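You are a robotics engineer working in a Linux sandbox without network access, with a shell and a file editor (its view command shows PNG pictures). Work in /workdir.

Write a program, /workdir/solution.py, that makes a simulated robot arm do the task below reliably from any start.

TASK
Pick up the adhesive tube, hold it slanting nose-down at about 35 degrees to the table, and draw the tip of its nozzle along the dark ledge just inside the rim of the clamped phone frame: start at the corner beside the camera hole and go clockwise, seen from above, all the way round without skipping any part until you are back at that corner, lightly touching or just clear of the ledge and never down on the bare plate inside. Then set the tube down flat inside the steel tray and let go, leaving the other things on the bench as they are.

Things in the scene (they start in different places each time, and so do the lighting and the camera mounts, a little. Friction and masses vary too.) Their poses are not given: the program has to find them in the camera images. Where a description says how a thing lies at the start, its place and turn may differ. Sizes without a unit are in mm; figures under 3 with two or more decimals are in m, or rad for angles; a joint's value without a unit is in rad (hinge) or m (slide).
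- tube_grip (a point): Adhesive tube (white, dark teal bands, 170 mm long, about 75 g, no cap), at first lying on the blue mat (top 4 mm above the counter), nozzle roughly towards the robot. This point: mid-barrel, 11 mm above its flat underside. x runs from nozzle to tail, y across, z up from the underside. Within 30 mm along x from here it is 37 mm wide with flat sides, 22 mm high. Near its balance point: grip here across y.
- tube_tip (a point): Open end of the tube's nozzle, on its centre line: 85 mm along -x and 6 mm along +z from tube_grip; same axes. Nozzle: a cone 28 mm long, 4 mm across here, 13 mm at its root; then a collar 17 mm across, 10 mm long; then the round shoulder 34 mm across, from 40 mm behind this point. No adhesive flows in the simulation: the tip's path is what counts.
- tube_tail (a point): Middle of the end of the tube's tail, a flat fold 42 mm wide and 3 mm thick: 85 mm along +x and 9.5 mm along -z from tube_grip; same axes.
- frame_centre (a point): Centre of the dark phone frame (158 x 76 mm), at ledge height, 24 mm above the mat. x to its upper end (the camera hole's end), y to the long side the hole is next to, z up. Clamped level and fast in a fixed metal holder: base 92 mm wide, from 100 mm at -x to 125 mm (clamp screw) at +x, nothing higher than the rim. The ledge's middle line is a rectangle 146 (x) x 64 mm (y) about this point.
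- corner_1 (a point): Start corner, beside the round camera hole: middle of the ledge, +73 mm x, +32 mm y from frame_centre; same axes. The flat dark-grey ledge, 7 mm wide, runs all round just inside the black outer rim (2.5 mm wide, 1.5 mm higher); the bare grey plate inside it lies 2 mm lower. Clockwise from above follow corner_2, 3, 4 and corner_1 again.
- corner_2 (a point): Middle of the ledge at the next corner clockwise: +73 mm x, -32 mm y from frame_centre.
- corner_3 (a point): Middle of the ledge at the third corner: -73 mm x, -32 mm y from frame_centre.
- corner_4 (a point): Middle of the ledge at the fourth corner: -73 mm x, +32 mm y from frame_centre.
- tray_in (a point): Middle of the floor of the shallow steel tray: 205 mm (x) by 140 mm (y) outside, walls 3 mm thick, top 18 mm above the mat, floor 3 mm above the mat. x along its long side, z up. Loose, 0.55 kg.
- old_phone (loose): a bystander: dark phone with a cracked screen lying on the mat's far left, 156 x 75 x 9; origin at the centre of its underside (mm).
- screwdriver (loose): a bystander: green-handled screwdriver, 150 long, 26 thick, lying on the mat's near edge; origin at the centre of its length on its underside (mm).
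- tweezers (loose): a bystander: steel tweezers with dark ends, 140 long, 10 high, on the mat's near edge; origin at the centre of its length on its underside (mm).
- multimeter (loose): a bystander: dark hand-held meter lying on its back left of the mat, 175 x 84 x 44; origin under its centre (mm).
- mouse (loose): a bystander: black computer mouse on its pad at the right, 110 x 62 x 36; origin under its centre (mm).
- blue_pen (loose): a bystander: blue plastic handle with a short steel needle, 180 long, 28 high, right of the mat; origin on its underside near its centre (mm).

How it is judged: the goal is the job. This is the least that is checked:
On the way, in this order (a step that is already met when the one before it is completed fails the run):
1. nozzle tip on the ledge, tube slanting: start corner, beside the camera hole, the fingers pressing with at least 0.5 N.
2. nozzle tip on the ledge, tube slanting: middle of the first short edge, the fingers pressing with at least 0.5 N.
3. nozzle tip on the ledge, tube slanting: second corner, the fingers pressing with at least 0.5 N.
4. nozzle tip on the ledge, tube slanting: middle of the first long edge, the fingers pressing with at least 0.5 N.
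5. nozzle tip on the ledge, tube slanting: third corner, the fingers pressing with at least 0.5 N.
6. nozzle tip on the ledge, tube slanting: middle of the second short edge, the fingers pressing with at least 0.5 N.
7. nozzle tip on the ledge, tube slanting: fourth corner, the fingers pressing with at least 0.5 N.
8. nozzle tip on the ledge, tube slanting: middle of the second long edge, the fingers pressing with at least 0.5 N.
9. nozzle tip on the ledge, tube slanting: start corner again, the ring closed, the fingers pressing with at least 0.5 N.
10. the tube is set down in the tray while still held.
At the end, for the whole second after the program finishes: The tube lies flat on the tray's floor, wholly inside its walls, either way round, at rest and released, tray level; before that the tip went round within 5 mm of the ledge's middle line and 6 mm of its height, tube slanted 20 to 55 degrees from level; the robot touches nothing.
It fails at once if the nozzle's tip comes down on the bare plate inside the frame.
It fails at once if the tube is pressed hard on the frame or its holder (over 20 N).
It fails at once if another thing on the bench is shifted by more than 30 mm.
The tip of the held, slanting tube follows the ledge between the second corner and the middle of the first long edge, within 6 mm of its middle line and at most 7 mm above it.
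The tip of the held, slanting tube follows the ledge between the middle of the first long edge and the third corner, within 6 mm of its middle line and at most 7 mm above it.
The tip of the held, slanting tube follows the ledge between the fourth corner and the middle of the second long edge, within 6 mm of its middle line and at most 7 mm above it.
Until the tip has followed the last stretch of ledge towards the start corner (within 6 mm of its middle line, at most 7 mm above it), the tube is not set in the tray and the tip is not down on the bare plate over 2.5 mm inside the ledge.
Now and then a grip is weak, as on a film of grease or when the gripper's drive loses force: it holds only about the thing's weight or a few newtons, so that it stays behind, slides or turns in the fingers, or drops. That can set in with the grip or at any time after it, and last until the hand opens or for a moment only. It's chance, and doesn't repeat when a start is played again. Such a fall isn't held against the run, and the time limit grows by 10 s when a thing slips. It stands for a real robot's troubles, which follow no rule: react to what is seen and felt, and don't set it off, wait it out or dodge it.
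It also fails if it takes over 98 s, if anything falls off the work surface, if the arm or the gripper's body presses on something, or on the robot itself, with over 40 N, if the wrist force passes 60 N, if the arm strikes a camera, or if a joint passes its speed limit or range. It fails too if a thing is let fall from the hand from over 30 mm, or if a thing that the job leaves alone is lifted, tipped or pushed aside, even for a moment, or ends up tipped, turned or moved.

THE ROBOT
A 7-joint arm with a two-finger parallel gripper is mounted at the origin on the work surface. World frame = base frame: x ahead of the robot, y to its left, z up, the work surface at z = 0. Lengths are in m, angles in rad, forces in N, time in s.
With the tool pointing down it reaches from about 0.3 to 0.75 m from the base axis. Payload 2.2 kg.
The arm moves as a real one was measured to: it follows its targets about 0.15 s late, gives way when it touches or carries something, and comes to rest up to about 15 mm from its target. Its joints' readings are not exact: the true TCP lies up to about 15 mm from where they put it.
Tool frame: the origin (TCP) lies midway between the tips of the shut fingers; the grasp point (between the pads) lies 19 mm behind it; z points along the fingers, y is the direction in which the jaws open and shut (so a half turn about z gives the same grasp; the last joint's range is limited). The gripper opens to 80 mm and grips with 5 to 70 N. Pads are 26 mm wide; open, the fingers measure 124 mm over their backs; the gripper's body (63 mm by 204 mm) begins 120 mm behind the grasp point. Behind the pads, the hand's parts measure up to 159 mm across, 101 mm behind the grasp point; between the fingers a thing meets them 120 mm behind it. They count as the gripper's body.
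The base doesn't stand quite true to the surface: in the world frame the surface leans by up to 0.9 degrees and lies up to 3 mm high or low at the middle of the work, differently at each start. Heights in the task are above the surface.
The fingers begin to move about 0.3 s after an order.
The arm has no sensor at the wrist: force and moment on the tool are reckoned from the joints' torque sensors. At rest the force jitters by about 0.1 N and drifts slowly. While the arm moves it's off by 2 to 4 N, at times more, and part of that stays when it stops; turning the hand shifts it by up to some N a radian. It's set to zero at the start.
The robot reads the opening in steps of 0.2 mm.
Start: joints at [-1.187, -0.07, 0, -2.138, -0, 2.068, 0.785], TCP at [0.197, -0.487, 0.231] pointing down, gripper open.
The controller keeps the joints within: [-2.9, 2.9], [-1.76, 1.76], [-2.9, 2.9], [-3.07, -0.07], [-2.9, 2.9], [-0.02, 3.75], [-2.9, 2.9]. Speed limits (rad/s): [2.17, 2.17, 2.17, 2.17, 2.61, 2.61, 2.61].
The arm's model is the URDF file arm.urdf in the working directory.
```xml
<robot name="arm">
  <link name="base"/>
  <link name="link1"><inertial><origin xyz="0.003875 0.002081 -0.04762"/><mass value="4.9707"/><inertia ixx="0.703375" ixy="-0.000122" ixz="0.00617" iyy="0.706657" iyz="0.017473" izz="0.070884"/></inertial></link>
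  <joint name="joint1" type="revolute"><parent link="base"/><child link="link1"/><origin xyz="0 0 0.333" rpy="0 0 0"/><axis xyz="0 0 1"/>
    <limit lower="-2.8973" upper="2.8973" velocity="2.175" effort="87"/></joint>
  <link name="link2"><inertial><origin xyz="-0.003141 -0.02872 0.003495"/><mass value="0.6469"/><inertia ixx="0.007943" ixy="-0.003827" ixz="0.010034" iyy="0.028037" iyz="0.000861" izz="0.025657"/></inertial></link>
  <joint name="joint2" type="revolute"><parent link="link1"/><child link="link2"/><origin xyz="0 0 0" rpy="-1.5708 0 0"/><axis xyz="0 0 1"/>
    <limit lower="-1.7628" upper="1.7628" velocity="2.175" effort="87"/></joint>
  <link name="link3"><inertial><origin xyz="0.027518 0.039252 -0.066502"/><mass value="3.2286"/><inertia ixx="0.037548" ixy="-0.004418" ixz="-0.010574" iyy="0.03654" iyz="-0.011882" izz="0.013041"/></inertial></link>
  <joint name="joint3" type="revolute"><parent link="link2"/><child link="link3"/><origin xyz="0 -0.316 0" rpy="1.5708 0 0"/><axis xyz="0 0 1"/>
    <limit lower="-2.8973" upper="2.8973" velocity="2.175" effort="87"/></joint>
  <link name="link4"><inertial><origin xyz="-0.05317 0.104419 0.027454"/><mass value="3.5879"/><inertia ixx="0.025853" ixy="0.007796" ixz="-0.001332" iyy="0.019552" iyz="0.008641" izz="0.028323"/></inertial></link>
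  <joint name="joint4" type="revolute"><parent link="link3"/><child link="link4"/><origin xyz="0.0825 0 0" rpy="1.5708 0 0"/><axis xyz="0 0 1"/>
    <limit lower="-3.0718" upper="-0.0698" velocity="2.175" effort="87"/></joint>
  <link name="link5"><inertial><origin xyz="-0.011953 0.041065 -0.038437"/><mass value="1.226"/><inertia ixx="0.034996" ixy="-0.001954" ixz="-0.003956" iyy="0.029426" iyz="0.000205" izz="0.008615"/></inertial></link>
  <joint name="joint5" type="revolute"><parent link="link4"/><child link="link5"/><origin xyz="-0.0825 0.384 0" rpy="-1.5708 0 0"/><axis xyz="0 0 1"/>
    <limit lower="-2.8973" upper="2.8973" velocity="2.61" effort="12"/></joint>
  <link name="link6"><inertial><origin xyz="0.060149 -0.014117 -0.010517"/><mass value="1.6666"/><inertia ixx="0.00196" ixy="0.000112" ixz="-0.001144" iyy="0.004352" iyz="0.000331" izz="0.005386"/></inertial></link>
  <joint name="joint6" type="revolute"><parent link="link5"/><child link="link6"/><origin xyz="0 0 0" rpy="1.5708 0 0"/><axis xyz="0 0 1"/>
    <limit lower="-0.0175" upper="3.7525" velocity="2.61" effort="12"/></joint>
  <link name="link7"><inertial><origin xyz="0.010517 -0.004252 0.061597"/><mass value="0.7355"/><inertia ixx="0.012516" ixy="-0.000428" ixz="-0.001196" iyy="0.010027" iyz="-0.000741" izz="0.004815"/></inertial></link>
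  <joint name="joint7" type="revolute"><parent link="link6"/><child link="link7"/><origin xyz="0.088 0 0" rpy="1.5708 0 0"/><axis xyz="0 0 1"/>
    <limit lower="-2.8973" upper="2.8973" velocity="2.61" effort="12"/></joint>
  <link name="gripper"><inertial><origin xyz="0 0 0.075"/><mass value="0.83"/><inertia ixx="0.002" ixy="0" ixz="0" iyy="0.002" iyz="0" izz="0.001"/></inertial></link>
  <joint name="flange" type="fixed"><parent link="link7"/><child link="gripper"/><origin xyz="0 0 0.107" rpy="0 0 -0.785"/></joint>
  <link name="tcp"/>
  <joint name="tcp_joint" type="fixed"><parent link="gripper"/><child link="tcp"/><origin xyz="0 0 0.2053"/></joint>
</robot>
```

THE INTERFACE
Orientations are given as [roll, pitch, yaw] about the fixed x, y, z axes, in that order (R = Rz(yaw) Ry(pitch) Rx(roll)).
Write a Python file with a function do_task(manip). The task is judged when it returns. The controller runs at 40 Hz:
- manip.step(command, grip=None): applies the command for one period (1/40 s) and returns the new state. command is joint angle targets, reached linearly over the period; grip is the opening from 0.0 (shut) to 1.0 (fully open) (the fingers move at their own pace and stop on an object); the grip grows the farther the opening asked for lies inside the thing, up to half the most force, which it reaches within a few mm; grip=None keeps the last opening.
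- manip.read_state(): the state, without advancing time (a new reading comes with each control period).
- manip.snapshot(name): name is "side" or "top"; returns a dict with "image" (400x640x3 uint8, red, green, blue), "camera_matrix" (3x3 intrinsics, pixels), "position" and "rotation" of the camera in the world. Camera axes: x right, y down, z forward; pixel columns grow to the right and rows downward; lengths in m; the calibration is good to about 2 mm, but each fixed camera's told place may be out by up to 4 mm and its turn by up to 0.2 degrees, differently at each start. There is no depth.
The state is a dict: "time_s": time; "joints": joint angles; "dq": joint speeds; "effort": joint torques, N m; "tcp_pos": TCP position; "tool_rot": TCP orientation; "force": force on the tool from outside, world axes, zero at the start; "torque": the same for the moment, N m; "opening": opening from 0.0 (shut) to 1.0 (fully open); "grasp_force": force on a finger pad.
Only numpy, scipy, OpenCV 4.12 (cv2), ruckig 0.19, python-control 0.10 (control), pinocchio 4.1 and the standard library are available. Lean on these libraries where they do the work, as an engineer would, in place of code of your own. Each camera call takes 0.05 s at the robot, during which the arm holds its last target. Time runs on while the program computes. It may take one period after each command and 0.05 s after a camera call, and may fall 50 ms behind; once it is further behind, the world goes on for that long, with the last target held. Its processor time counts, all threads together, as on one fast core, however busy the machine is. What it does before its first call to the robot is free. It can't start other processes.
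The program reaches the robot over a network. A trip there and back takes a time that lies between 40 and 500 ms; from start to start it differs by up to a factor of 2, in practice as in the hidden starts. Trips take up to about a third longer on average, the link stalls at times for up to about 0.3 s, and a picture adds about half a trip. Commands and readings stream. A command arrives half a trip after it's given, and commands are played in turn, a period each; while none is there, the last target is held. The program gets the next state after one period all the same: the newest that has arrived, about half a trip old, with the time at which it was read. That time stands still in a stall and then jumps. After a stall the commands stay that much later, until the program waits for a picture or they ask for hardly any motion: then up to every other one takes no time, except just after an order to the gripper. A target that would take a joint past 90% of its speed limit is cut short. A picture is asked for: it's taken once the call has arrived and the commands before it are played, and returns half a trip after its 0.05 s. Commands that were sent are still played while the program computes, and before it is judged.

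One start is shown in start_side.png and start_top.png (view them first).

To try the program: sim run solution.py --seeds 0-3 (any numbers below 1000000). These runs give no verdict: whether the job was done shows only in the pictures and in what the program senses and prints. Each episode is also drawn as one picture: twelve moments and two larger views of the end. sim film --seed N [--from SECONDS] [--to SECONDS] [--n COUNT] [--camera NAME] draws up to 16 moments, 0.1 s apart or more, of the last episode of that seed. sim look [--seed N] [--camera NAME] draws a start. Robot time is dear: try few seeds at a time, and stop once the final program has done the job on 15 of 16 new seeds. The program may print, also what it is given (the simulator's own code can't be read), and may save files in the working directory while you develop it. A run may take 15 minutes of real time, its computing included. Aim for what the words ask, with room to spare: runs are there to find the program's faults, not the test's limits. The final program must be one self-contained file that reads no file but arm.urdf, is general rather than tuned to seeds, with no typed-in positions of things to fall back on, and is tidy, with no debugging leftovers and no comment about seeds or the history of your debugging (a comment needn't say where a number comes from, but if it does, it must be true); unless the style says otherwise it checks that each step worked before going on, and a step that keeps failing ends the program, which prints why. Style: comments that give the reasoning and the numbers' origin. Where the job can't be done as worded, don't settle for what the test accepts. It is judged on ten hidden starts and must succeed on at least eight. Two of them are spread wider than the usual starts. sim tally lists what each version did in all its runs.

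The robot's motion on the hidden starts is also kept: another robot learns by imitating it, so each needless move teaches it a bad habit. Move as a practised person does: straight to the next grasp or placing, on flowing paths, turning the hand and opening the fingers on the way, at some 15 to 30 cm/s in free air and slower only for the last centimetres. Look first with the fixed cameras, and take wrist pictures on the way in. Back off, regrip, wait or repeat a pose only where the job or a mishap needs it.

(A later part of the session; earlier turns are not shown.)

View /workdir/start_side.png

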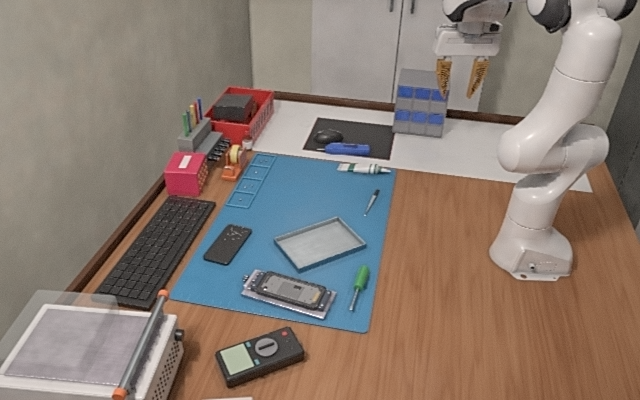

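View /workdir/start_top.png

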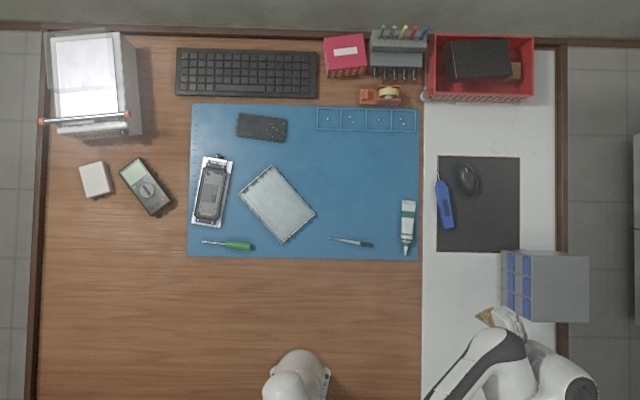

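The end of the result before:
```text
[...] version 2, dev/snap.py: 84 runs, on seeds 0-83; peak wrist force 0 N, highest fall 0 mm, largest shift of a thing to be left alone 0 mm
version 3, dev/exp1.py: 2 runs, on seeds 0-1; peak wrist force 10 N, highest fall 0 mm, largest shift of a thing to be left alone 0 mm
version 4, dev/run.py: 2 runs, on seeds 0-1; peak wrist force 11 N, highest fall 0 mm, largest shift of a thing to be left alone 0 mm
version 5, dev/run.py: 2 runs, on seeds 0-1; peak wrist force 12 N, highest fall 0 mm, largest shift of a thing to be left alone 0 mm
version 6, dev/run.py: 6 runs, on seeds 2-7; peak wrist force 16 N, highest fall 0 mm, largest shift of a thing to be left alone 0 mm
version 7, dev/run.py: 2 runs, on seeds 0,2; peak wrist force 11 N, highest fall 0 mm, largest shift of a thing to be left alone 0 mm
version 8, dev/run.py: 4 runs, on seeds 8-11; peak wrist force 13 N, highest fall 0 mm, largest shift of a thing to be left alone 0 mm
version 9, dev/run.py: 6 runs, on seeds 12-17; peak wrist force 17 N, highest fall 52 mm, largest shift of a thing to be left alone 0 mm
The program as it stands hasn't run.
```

```bash
cd /workdir && sed -n 286,320p solution.py; echo ......; sed -n 840,945p solution.py; echo ......; sed -n '1200,$p' solution.py
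```

View /workdir/pics/film_110_12.png

View /workdir/pics/film_110_14.png

```bash
cd /workdir && cat dev/mk.py dev/v_held.py dev/an.py dev/ed.py dev/common.py; cat o.txt
```

```text

# --------------------------------------------------------------- fitting painted models

class Shape:
    """Quadrilaterals, each with a row of terms whose weighted sum is its brightness.

    The weights are solved for in every picture, so the light needn't be known. Term 0 is 1
    everywhere, which also gives each pixel's coverage; `ridge` steadies the rarely seen terms.
    """

    def paint(self, photo, pose, window):
        """The terms' images; painted five times finer than the pixels, then averaged."""
        fine = 5
        rows, cols = window
        h, w = rows.stop - rows.start, cols.stop - cols.start
        corners = photo.project(apply(pose, self.quads)) - (cols.start, rows.start)
        corners = np.rint(((corners + 0.5) * fine - 0.5) * 16).astype(np.int32)
        canvas = np.zeros((h * fine, w * fine), np.uint16)
        for i in self.far_to_near(apply(np.linalg.inv(pose), photo.eye)):
            cv2.fillConvexPoly(canvas, corners[i], int(i) + 1, shift=4)
        v, u = np.nonzero(canvas)
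        share = coo_matrix((np.full(len(u), fine ** -2.0),
                            (v // fine * w + u // fine, canvas[v, u] - 1)),
                           (h * w, len(self.quads)))
        return (share @ self.terms).astype(np.float32).reshape(h, w, -1)

    def compare(self, photo, pose):
        """Weighted residuals against a photo, their Jacobian for (twist, image shift, image
        scale), and the share of the contrast there that the model leaves unexplained."""
        window = photo.window(apply(pose, self.quads), 6)
        sharp = self.paint(photo, pose, window)
        terms = through_lens(sharp)
        cover, seen, usable = terms[..., 0], photo.grey[window], photo.usable[window]

        # The bench behind, dimmed as the pixels around the shape are by the arm's shadow.
......

    def fingers_touched(self, q, height):
        self.arrive(q)
        self.correct(self.fingertip_sensitivity(q)[2:], [height - self.tool(q)[2, 3]], (2 * MM) ** 2)

    def tip_touched(self, q, height):
        tube = self.tube(q)
        H = (tube[:3, :3] @ np.c_[np.eye(3), -pin.skew(TIP)] @ self.sensitivity(q))[2:]
        H[:, self.BIAS] = 0
        self.correct(H, [height - apply(tube, TIP)[2]], (0.4 * MM) ** 2)

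    def gripped(self, q, lying, noise):
        """Closing jaws centre the tube and square it up, but don't move it along x or z."""
        seat = np.linalg.inv(self.tool(q)) @ lying
        way = np.eye(4) if seat[0, 0] > 0 else HALF_TURN
        self.seat = (rigid(seat[:3, 3] * (1, 0, 1)) @ way @ HAND_DOWN
                     @ rigid(rpy=(0, np.arcsin(seat[2, 0]), 0)))
        self.P[self.SEAT] = self.P[:, self.SEAT] = 0
        self.loosen(spread((30, 1, 30), (1, 10, 1)))
        self.saw(q, lying, noise + spread((2, 100, 2), (50, 1, 50)))

    def place_point(self, q, point, goal):
        """Joints near q, with q's wrist, that bring a point of the tool to a goal."""
        q = q.copy()
        for _ in range(30):
            T = self.tool(q)
            lever = T[:3, :3] @ point
            error = goal - T[:3, 3] - lever
            if np.abs(error).max() < 1e-6:
                return q
            J = jacobian(q + self.offsets)[:, PLACING]
            q[PLACING] += np.clip(np.linalg.solve(J[:3] - pin.skew(lever) @ J[3:], error), -.3, .3)
        raise GiveUp(f"the point {goal.round(3)} is out of reach")

    def place_tool(self, q, goals):
        """Joints for whichever of these tool poses turns the last joint least from q.
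        The third joint is left alone, which keeps the elbow upright."""
        options = []
        free = PLACING + WRIST
        for goal in goals:
            # Start from an upright tool at mid reach, facing the goal.
            azimuth = np.arctan2(goal[1, 3], goal[0, 3])
            spin = (SQUARE + azimuth - heading(goal) + np.pi) % (2 * np.pi) - np.pi
            p = np.array([azimuth, 0.3, q[2], -2.1, 0, 2.4, spin])
            for _ in range(30):
                error = twist_between(self.tool(p), goal)
                J = jacobian(p + self.offsets, axes=pin.LOCAL)[:, free]
                p[free] += np.clip(np.linalg.solve(J, error), -0.3, 0.3)
            if np.abs(error).max() < 1e-4 and within_limits(p):
                options.append(p)
        if not options:
            raise GiveUp(f"no arm pose reaches {goals[0][:3, 3].round(3)}")
        return min(options, key=lambda p: abs(p[6] - q[6]))

    def path(self, q, point, legs, rounding=0.5):
        """Joint path that takes a point of the tool along legs of (goal, wrist angles, speed).

        The straight legs are smoothed over `rounding` seconds, which rounds their corners
        and eases the start and the end. Also returns the row at which the last leg begins.
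        """
        knots, times = [np.r_[apply(self.tool(q), point), q[WRIST]]], [0.0]
        for goal, wrist, speed in legs:
            knots.append(np.r_[goal, wrist])
            change = knots[-1] - knots[-2]
            times.append(times[-1] + max(np.linalg.norm(change[:3]) / speed,
                                         np.abs(change[3:]).max() / WRIST_SPEED, DT))
        ticks = np.arange(-rounding / 2, times[-1] + rounding / 2 + DT, DT)
        rows = np.array([np.interp(ticks, times, column) for column in np.transpose(knots)]).T
        window = np.hanning(2 * round(rounding / 2 / DT) + 1)
        path = []
        for row in convolve1d(rows, window / window.sum(), axis=0, mode="nearest"):
            q = q.copy()
            q[WRIST] = row[3:]
            q = self.place_point(q, point, row[:3])
            path.append(q)
        return np.array(path), np.searchsorted(ticks, times[-2])


def within_limits(q):
    return (np.all(q > MODEL.lowerPositionLimit + JOINT_MARGIN)
            and np.all(q < MODEL.upperPositionLimit - JOINT_MARGIN))


# ------------------------------------------------------------------------------- the job

class Job:
    def __init__(self, manip):
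        self.arm, self.hand = Arm(manip), Hand()
        self.holding = False
        self.edges_done = 0

    # -- looking

    def survey(self):
        """Find everything while the arm is still out of the way."""
        shots = self.arm.snapshots(("top", "side"))
        top, side = (Photo(shot) for shot in shots)
        self.bench = {"top": top, "side": side}
        self.mat, plain = find_mat(top)
        frame = find_on_mat(plain, self.mat, "frame", FRAME_LOOK, LEDGE_HEIGHT, 0.25)
        self.frame = register_on_frame(top, side, frame)
        plain.centre = top.centre
        # Heights are reckoned from the frame's, which the cameras now agree on.
        self.mat[0][2, 3] = self.frame[2, 3] - LEDGE_HEIGHT
        self.tray = find_on_mat(plain, self.mat, "tray", TRAY_LOOK, 10 * MM, 0.02)
        # Shiny edges of these two could pass for the tube, so they are covered first.
......
        self.expect_seated("while drawing")
        miss = self.tip_on_frame() - RING[self.edges_done + 1]
        print(f"edge {self.edges_done + 1}: tip {np.hypot(*miss[:2]) / MM:.1f} mm from the corner, "
              f"{miss[2] / MM:.1f} mm above the ledge")
        if np.hypot(*miss[:2]) > 4 * MM or miss[2] > 5 * MM:
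            raise Mishap("the tip strayed from the ledge")

    def levelling_leg(self, place, height, speed):
        """A leg that holds the tube, either way round, this far above a lying pose. The hand
        tilts by up to 30 degrees to level it; beyond that it swivels flat as it lands."""
        pitch = np.arcsin(self.hand.seat[2, 0])
        left = pitch - np.clip(pitch, -30 * DEG, 30 * DEG)
        goals = [rigid(height * UP) @ place @ way @ rigid(rpy=(0, left, 0))
                 @ np.linalg.inv(self.hand.seat) for way in (np.eye(4), HALF_TURN)]
        q = self.hand.place_tool(self.arm.joints, goals)
        return place[:3, 3] + height * UP, q[WRIST], speed

    def carry_over(self, place):
        """Bring the tube level above a lying pose, and see whether it really is."""
        q = self.arm.joints
        here = self.hand.tube(q)[:3, 3]
        # 45 mm clears the tray's wall and the holder, even with the tube somewhat tilted.
        self.move([(here + 30 * MM * UP, q[WRIST], NEAR), self.levelling_leg(place, 75 * MM, FAST),
                   self.levelling_leg(place, 45 * MM, NEAR)], self.hand.seat[:3, 3],
                  stop=self.expect_tube)
        seen, seated = self.sight_held_tube()
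        if not seated:
            print("the tube has moved in the fingers" if seen else "the tube is hard to see")

    def set_down(self, place):
        """Lower the tube until it lands, and let go. Returns the pose it should lie in."""
        legs = [self.levelling_leg(place, 12 * MM, NEAR), self.levelling_leg(place, -20 * MM, FEEL)]
        if self.hand.tube(self.arm.joints)[2, 3] < legs[0][0][2]:
            legs = legs[1:]
        if not self.move_to_touch(legs, self.hand.seat[:3, 3]):
            raise Mishap("the tube met nothing to lie on")
        landed = self.hand.tube(self.arm.joints)
        self.open_fingers()
        return rigid((*landed[:2, 3], place[2, 3]), (0, 0, heading(landed)))

    def open_fingers(self):
        """Open where the hand is, easing off any contact meanwhile."""
        q = self.arm.joints
        self.move([(self.hand.tool(q)[:3, 3], q[WRIST], FEEL)], opening=NARROW_OPENING,
                  rounding=0.25)
        if not self.arm.wait(lambda: self.arm.opening > 45 * MM, 2.0):
            raise GiveUp("the fingers don't open")
        self.set_holding(False)

    def rise_and_find(self, lying):
        """Lift the empty hand clear and see how the tube lies: as expected, or elsewhere."""
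        q = self.arm.joints
        here = self.hand.tool(q)[:3, 3]
        clear = np.r_[here[:2], max(here[2] + 30 * MM, lying[2, 3] + 80 * MM)]
        self.move([(here + 25 * MM * UP, q[WRIST], NEAR), (clear, q[WRIST], FAST)],
                  opening=NARROW_OPENING)
        self.lying = self.look_for_tube_near(lying) or self.search_bench_for_tube()

    def tube_is_in_tray(self):
        pose = np.linalg.inv(self.tray) @ self.lying[0]
        room = (TRAY_INSIDE - np.abs(apply(pose, TUBE_OUTLINE)[:, :2])).min()
        print(f"the tube lies {room / MM:.0f} mm from the tray's nearest wall")
        # With its tail on the wall it would tilt by 5 degrees or more.
        return room > -1 * MM and abs(pose[2, 0]) < np.sin(4 * DEG)

    def recover(self, mishap):
        """End up either holding the tube well enough to go on, or knowing where it lies."""
        if not self.holding:
            return
        self.arm.brake()
        here = self.hand.tube(self.arm.joints)[:3, 3]
        if self.fingers_are_empty():
            self.set_holding(False)
            if np.linalg.norm(here - self.lying[0][:3, 3]) < 0.12:      # it may have stayed behind
                self.rise_and_find(self.lying[0])
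            else:
                self.lying = self.search_bench_for_tube()
        elif isinstance(mishap, Slip) and self.edges_done < 4:
            # A grip that has slipped may go on slipping: take a fresh one where the tube lay
            # at first, a place known to be free.
            if np.linalg.norm((here - self.first_place[:3, 3])[:2]) > 20 * MM:
                self.carry_over(self.first_place)
            self.lying = self.set_down(self.first_place), spread((4, 3, 2), (1, 1, 3))

    def run(self):
        self.survey()
        mishap = None
        for _ in range(MAX_MISHAPS + 1):
            try:
                if mishap:
                    self.recover(mishap)
                if not self.holding:
                    self.pick()
                if self.edges_done < 4:
                    self.draw_ring()
                place = self.tray @ rigid(GRIP_HEIGHT * UP)
                self.carry_over(place)
                self.rise_and_find(self.set_down(place))
                if not self.tube_is_in_tray():
                    raise Mishap("the tube doesn't lie flat in the tray")
                return
            except Mishap as error:
                mishap = error
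                print(f"{self.arm.state['time_s']:.1f} s: {mishap}")
        raise GiveUp(f"more than {MAX_MISHAPS} mishaps, the last: {mishap}")


def do_task(manip):
    try:
        Job(manip).run()
        print("done")
    except GiveUp as reason:
        print(f"stopped: {reason}")
```

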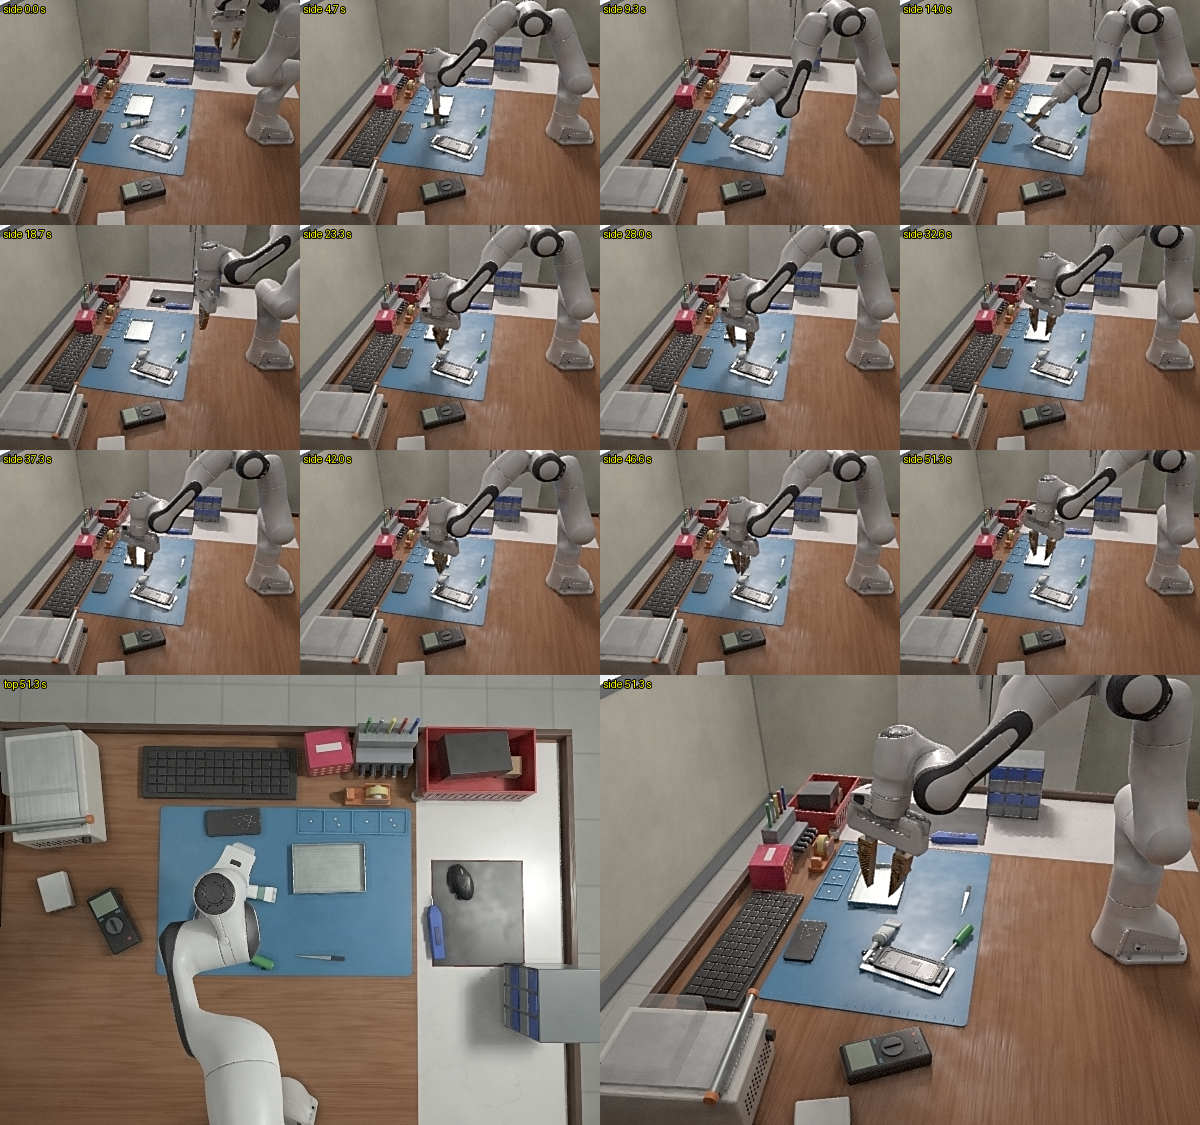

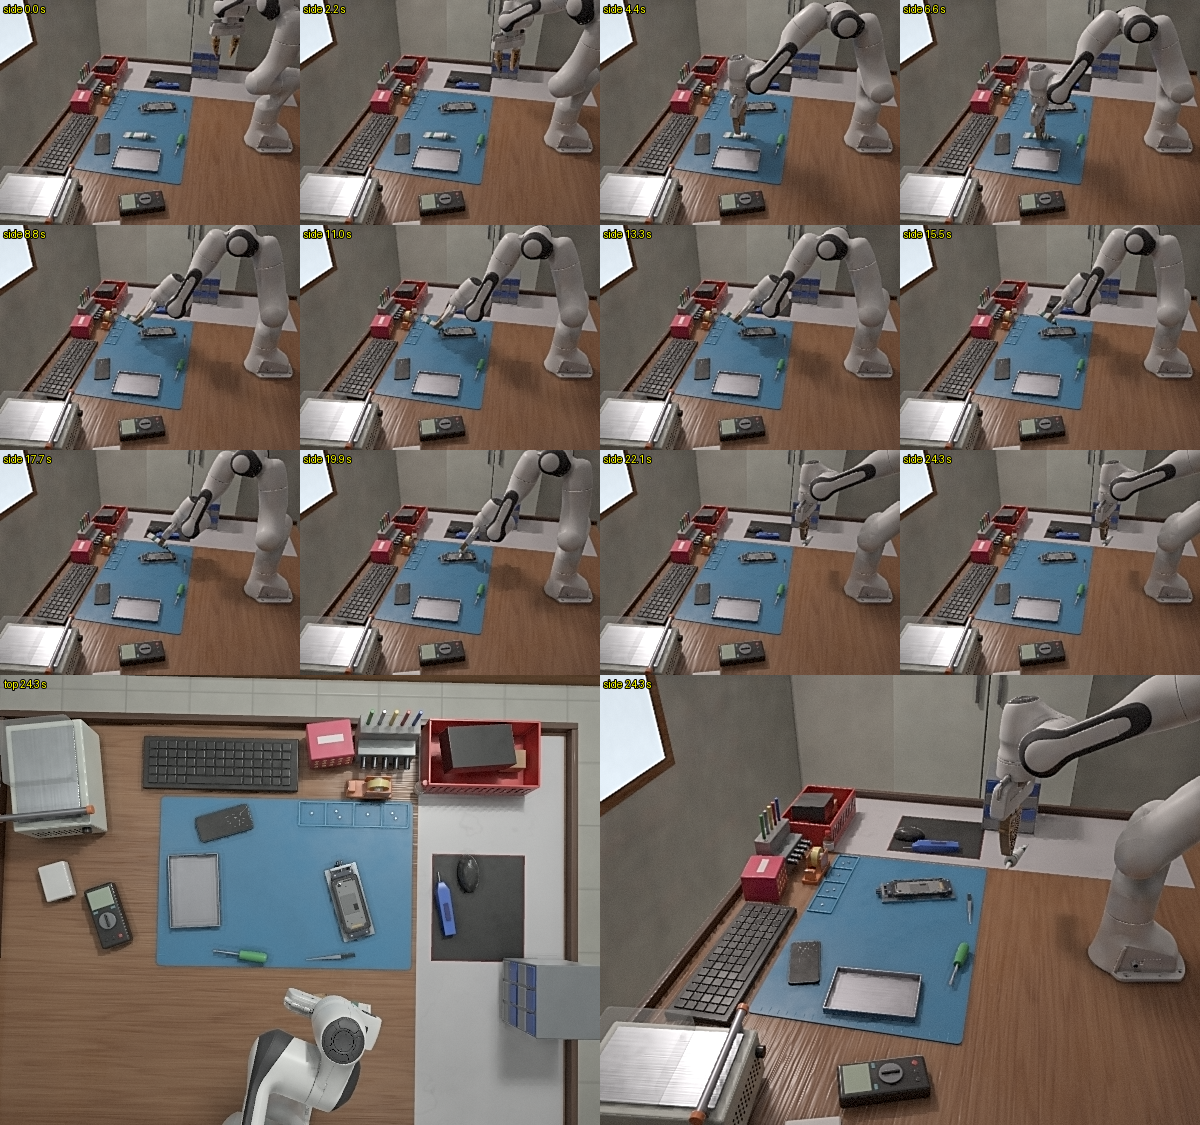

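```text
"""Build dev/run.py: the solution plus a recorder (development only)."""
import sys
s=open('/workdir/solution.py').read().replace('def do_task(manip):','def _do_task(manip):')
s+='''
import pickle as _p, traceback as _tb
_LOG=[];_OPT=%r
class _Rec:
    def __init__(s,m):s.m=m
    def read_state(s):
        r=s.m.read_state();_LOG.append(('read',r));return r
    def step(s,c,g=None):
        r=s.m.step(c,g);_LOG.append(('step',r,np.array(c),g));return r
    def snapshot(s,n):
        r=s.m.snapshot(n);_LOG.append(('snap',r,n));return r
_f=Arm.follow
def _follow(self,path,*a,**k):
    _LOG.append(('path',path,self.drag.x.copy()));return _f(self,path,*a,**k)
Arm.follow=_follow
_lt=locate_tube
def locate_tube(*a):
    r=_lt(*a);_LOG.append(('tube',r));return r
_i=Job.__init__
def _init(self,m):
    _i(self,m);_LOG.append(('job',));globals()['_JOB']=self
Job.__init__=_init
_s=Hand.saw
def _saw(self,q,pose,doubt):
    pre=self.expected_sighting(q)[0];_s(self,q,pose,doubt);_LOG.append(('saw',q,pose,doubt,pre,self.tube(q),self.offsets.copy(),self.shift.copy(),self.seat.copy()))
Hand.saw=_saw
_tt=Hand.tip_touched
def _t2(self,q,h):
    _tt(self,q,h);_LOG.append(('est',self.offsets.copy(),self.shift.copy(),self.seat.copy(),self.bias.copy()))
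Hand.tip_touched=_t2
_ff=Shape.fit
def _fit(*a,**k):
    r=_ff(*a,**k);_LOG.append(('misfit',r[2]));return r
Shape.fit=_fit
_st=search_tube
def search_tube(*a):
    r=_st(*a);_LOG.append(('score',r[0]));return r
''' % (sys.argv[1:],)
for f in sys.argv[1:]: s+=open('/workdir/dev/'+f+'.py').read()
s+='''
def do_task(manip):
    try:_do_task(globals().get('_Wrap',lambda m:m)(_Rec(manip)))
    except Exception:print(_tb.format_exc())
    n='data/tmp_%d.pkl'%int([e for e in _LOG if e[0]=='snap'][0][1]['position'][0]*1e7)
    _p.dump((_LOG,{k:getattr(_JOB,k,None) for k in('frame','tray','first_place','lying')}),open(n,'wb'));print('LOG',n)
'''
open('/workdir/dev/run.py','w').write(s)
from an import *
from t_survey import Fake,out
def sightings(s):
    L,J=load(s);sn=[e for e in L if e[0]=='snap'];j=S.Job(Fake({'state':L[0][1],'top':sn[0][1],'side':sn[1][1]}));j.survey()
    cur=[];res=[];h=S.Hand();n=0
    for e in L:
        if e[0]=='snap':n+=1;cur.append(e) if n>2 else 0
        if e[0]=='read':st=e[1]
        if e[0]=='saw':
            if cur:
                ph=[S.Photo(c[1],j.bench[c[2]]) for c in cur]
                for x in ph:x.mask_hand(h.tool(e[1]),st['opening']*.08)
                res.append((ph,e))
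            cur=[];h.offsets,h.shift,h.seat=e[6:9]
    return j,res
def view(ph,T,fr,k=8,w=(28,36)):
    c=ph.project(T[:3,3]);o=c-w;M=np.array([[k,0,-k*o[0]],[0,k,-k*o[1]]])
    im=ph.rgb[...,::-1]*(210/np.percentile(ph.grey[int(c[1])-25:int(c[1])+25,int(c[0])-25:int(c[0])+25],97))
    im=np.clip(cv2.warpAffine(im,M,(2*w[0]*k,2*w[1]*k),flags=cv2.INTER_CUBIC),0,255).astype(np.uint8)
    u=cv2.warpAffine(ph.usable.astype(np.uint8),M,im.shape[1::-1],flags=0);cv2.drawContours(im,cv2.findContours(u,cv2.RETR_LIST,1)[0],-1,(255,0,255))
    P=lambda X:np.rint((ph.project(X)-o)*k*16).astype(np.int32)
    m=np.zeros(im.shape[:2],np.uint8)
    for q in P(S.apply(T,S.TUBE.quads)):cv2.fillConvexPoly(m,q,1,shift=4)
    cv2.drawContours(im,cv2.findContours(m,cv2.RETR_LIST,1)[0],-1,(0,0,255))
    cv2.polylines(im,[P(S.apply(fr,S.RING))],True,(0,255,255),1,cv2.LINE_AA,4)
    return im
if __name__=='__main__':
    rows=[]
    for s,ii in eval(sys.argv[1]):
        j,R=sightings(s);row=[]
        for i in ii:
            ph,e=R[i];row+=[view(ph[0],e[2],j.frame,7,(24,36)),view(ph[-1],e[2],j.frame,7,(40,36))]
        rows.append(np.hstack(row))
    cv2.imwrite('m.png',np.vstack(rows))
import os,sys,pickle
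os.chdir('/workdir');sys.path[:0]=['.','dev']
import solution as S, numpy as np, cv2
np.set_printoptions(precision=2,suppress=True,linewidth=200)
def load(s):return pickle.load(open(f'data/run_{s}.pkl','rb'))
def track(s):
    L,J=load(s);h=S.Hand();rows=[];inv=np.linalg.inv(J['frame'])
    for e in L:
        if e[0]=='saw':h.offsets,h.shift,h.seat=e[6:9]
        if e[0]=='est':h.offsets,h.shift,h.seat=e[1:4]
        if e[0]=='step':
            st=e[1];rows.append(np.r_[st['time_s'],S.apply(inv@h.tube(st['joints']),S.TIP)*1e3,st['force'],st['grasp_force'],st['opening']*80,st['tcp_pos']*1e3,np.degrees(np.arcsin(h.tube(st['joints'])[2,0])),st['joints'],e[2]])
    return np.array(rows)
def saws(s):
    L,J=load(s);inv=np.linalg.inv(J['frame'])
    for e in L:
        if e[0]=='saw':
            q,pose,doubt,pre,post,off,sh,seat=e[1:];tw=S.twist_between(pre,pose)
            print('innov',tw[:3]*1e3,np.degrees(tw[3:]),'sd',np.sqrt(np.diag(doubt))[:3]*1e3,np.degrees(np.sqrt(np.diag(doubt))[3:]),'tip meas',S.apply(inv@pose,S.TIP)*1e3,'post',S.apply(inv@post,S.TIP)*1e3)
    print('scores',np.array([e[1] for e in L if e[0]=='score']),'misfit',np.array([e[1] for e in L if e[0]=='misfit']))
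    print('off',off*1e3,'sh',sh*1e3,'seat',seat[:3,3]*1e3, 'drag',[e[2] for e in L if e[0]=='path'][-4])
if __name__=='__main__':
    import matplotlib; matplotlib.use('Agg'); import matplotlib.pyplot as plt
    ss=eval(sys.argv[1]);f,a=plt.subplots(5,len(ss),figsize=(18,15),squeeze=False)
    for k,s in enumerate(ss):
        saws(s);R=track(s);t=R[:,0];m=(R[:,3]<12)&(np.abs(R[:,1])<90)&(np.abs(R[:,2])<50)
        a[0,k].plot(R[m,1],R[m,2],'.-');a[0,k].plot(S.RING[:,0]*1e3,S.RING[:,1]*1e3,'k');a[0,k].set_aspect(1)
        a[1,k].plot(t,R[:,3],'.-');a[1,k].set_ylim(-2,12);a[2,k].plot(t,R[:,4:8]*[1,1,1,.3]);a[3,k].plot(t,R[:,11]);a[3,k].set_ylim(0,150)
        tt,i=np.unique(t,return_index=True);a[4,k].plot(tt[1:],np.linalg.norm(np.diff(R[i,9:12],axis=0),axis=1)/np.diff(tt))
        for x in a[:,k]:x.grid()
    plt.tight_layout();plt.savefig('m.png')
s=open('/workdir/solution.py').read()
def rep(a,b):
    global s
    assert s.count(a)==1,(s.count(a),a);s=s.replace(a,b)
def between(a,b,new):
    global s
    i=s.index(a);j=s.index(b,i);s=s[:i]+new+s[j:]
def save():open('/workdir/solution.py','w').write(s)
import pickle,cv2,numpy as np
from scipy.spatial.transform import Rotation as Rot
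def load(s): return pickle.load(open(f'/workdir/data/snap_{s}.pkl','rb'))
def proj(c,P):
    R=Rot.from_euler('xyz',c['rotation']).as_matrix()
    p=(np.asarray(P)-c['position'])@R
    K=c['camera_matrix']
    return p[...,:2]/p[...,2:]*K[0,0]+K[:2,2]
def back(c,uv,z):
    R=Rot.from_euler('xyz',c['rotation']).as_matrix();K=c['camera_matrix']
    d=R@np.r_[(np.array(uv)-K[:2,2])/K[0,0],1]
    return c['position']+d*(z-c['position'][2])/d[2]
def crop(c,P,w=50,h=50,k=6):
    u,v=proj(c,P)
    M=np.array([[k,0,-k*(u-w)],[0,k,-k*(v-h)]])
    return cv2.warpAffine(c['image'][...,::-1].copy(),M,(2*w*k,2*h*k),flags=cv2.INTER_CUBIC)
seed 12: ran (51.3 s, 1.31 s of it while the program computed)
  peaks (forces smoothed over 0.04 s; joint_speed as a share of its limit): {'wrist_N': 11.86, 'joint_speed': 0.52}
  printed:
    PLAN (1, 50, 42, 14)
    the tip met the ledge +1.5 mm from where the cameras put it
    edge 1: tip 2.0 mm from the corner, 2.6 mm above the ledge
    15.8 s: the grip gave way
    26.1 s: the fingers missed the barrel
    32.1 s: the fingers missed the barrel
    37.9 s: the fingers missed the barrel
    43.8 s: the fingers missed the barrel
    49.8 s: the fingers missed the barrel
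    stopped: more than 5 mishaps, the last: the fingers missed the barrel
    LOG data/tmp_4755972.pkl
seed 13: ran (40.1 s, 1.39 s of it while the program computed)
  peaks (forces smoothed over 0.04 s; joint_speed as a share of its limit): {'wrist_N': 10.74, 'joint_speed': 0.56}
  printed:
    PLAN (0, 35, 42, 14)
    7.3 s: the grip gave way
    the tip met the ledge +1.5 mm from where the cameras put it
    edge 1: tip 1.3 mm from the corner, 2.8 mm above the ledge
    edge 2: tip 0.8 mm from the corner, 3.9 mm above the ledge
    edge 3: tip 0.3 mm from the corner, 2.2 mm above the ledge
    edge 4: tip 0.9 mm from the corner, 1.9 mm above the ledge
    the tube lies 11 mm from the tray's nearest wall
    done
    LOG data/tmp_5140185.pkl
seed 14: ran (24.26 s, 1.26 s of it while the program computed)
  peaks (forces smoothed over 0.04 s; joint_speed as a share of its limit): {'wrist_N': 9.25, 'joint_speed': 0.45}
  printed:
    PLAN (2, 15, 37.0, 16)
    the tip met the ledge +1.4 mm from where the cameras put it
    edge 1: tip 1.2 mm from the corner, 3.2 mm above the ledge
    edge 2: tip 0.4 mm from the corner, 2.2 mm above the ledge
    18.9 s: the grip gave way
    stopped: the tube fell and can't be found
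    LOG data/tmp_4902754.pkl
seed 15: ran (40.83 s, 1.59 s of it while the program computed)
  peaks (forces smoothed over 0.04 s; joint_speed as a share of its limit): {'wrist_N': 17.36, 'joint_speed': 0.54}
  printed:
    PLAN (4, 30, 42, 14)
    the tip met the ledge +1.3 mm from where the cameras put it
    edge 1: tip 2.0 mm from the corner, 2.9 mm above the ledge
    edge 2: tip 1.0 mm from the corner, 2.8 mm above the ledge
    edge 3: tip 0.8 mm from the corner, 1.5 mm above the ledge
    edge 4: tip 0.6 mm from the corner, 3.6 mm above the ledge
    25.6 s: the tube fell
    the tube is hard to see
    the tube lies 13 mm from the tray's nearest wall
    done
    LOG data/tmp_4707673.pkl
seed 16: ran (37.65 s, 1.35 s of it while the program computed)
  peaks (forces smoothed over 0.04 s; joint_speed as a share of its limit): {'wrist_N': 8.94, 'joint_speed': 0.52}
  printed:
    PLAN (0, 0, 38, 14)
    6.6 s: the grip gave way
    the tip met the ledge -1.1 mm from where the cameras put it
    edge 1: tip 0.8 mm from the corner, 2.7 mm above the ledge
    edge 2: tip 1.2 mm from the corner, 3.2 mm above the ledge
    edge 3: tip 0.4 mm from the corner, 1.9 mm above the ledge
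    edge 4: tip 1.2 mm from the corner, 1.7 mm above the ledge
    the tube lies 13 mm from the tray's nearest wall
    done
    LOG data/tmp_4834739.pkl
seed 17: ran (30.02 s, 1.02 s of it while the program computed)
  peaks (forces smoothed over 0.04 s; joint_speed as a share of its limit): {'wrist_N': 10.59, 'joint_speed': 0.43}
  printed:
    PLAN (3, 95, 36.8, 400)
    the tip met the ledge +2.5 mm from where the cameras put it
    edge 1: tip 0.5 mm from the corner, 2.3 mm above the ledge
    edge 2: tip 0.4 mm from the corner, 2.6 mm above the ledge
    edge 3: tip 0.5 mm from the corner, 3.0 mm above the ledge
    edge 4: tip 0.4 mm from the corner, 2.4 mm above the ledge
    the tube lies 12 mm from the tray's nearest wall
    done
    LOG data/tmp_5027978.pkl
seed 12 drawn, picture: /workdir/pics/film_110_12.png
seed 13 drawn, picture: /workdir/pics/film_110_13.png
seed 14 drawn, picture: /workdir/pics/film_110_14.png
seed 15 drawn, picture: /workdir/pics/film_110_15.png
seed 16 drawn, picture: /workdir/pics/film_110_16.png
seed 17 drawn, picture: /workdir/pics/film_110_17.png
6 run
```

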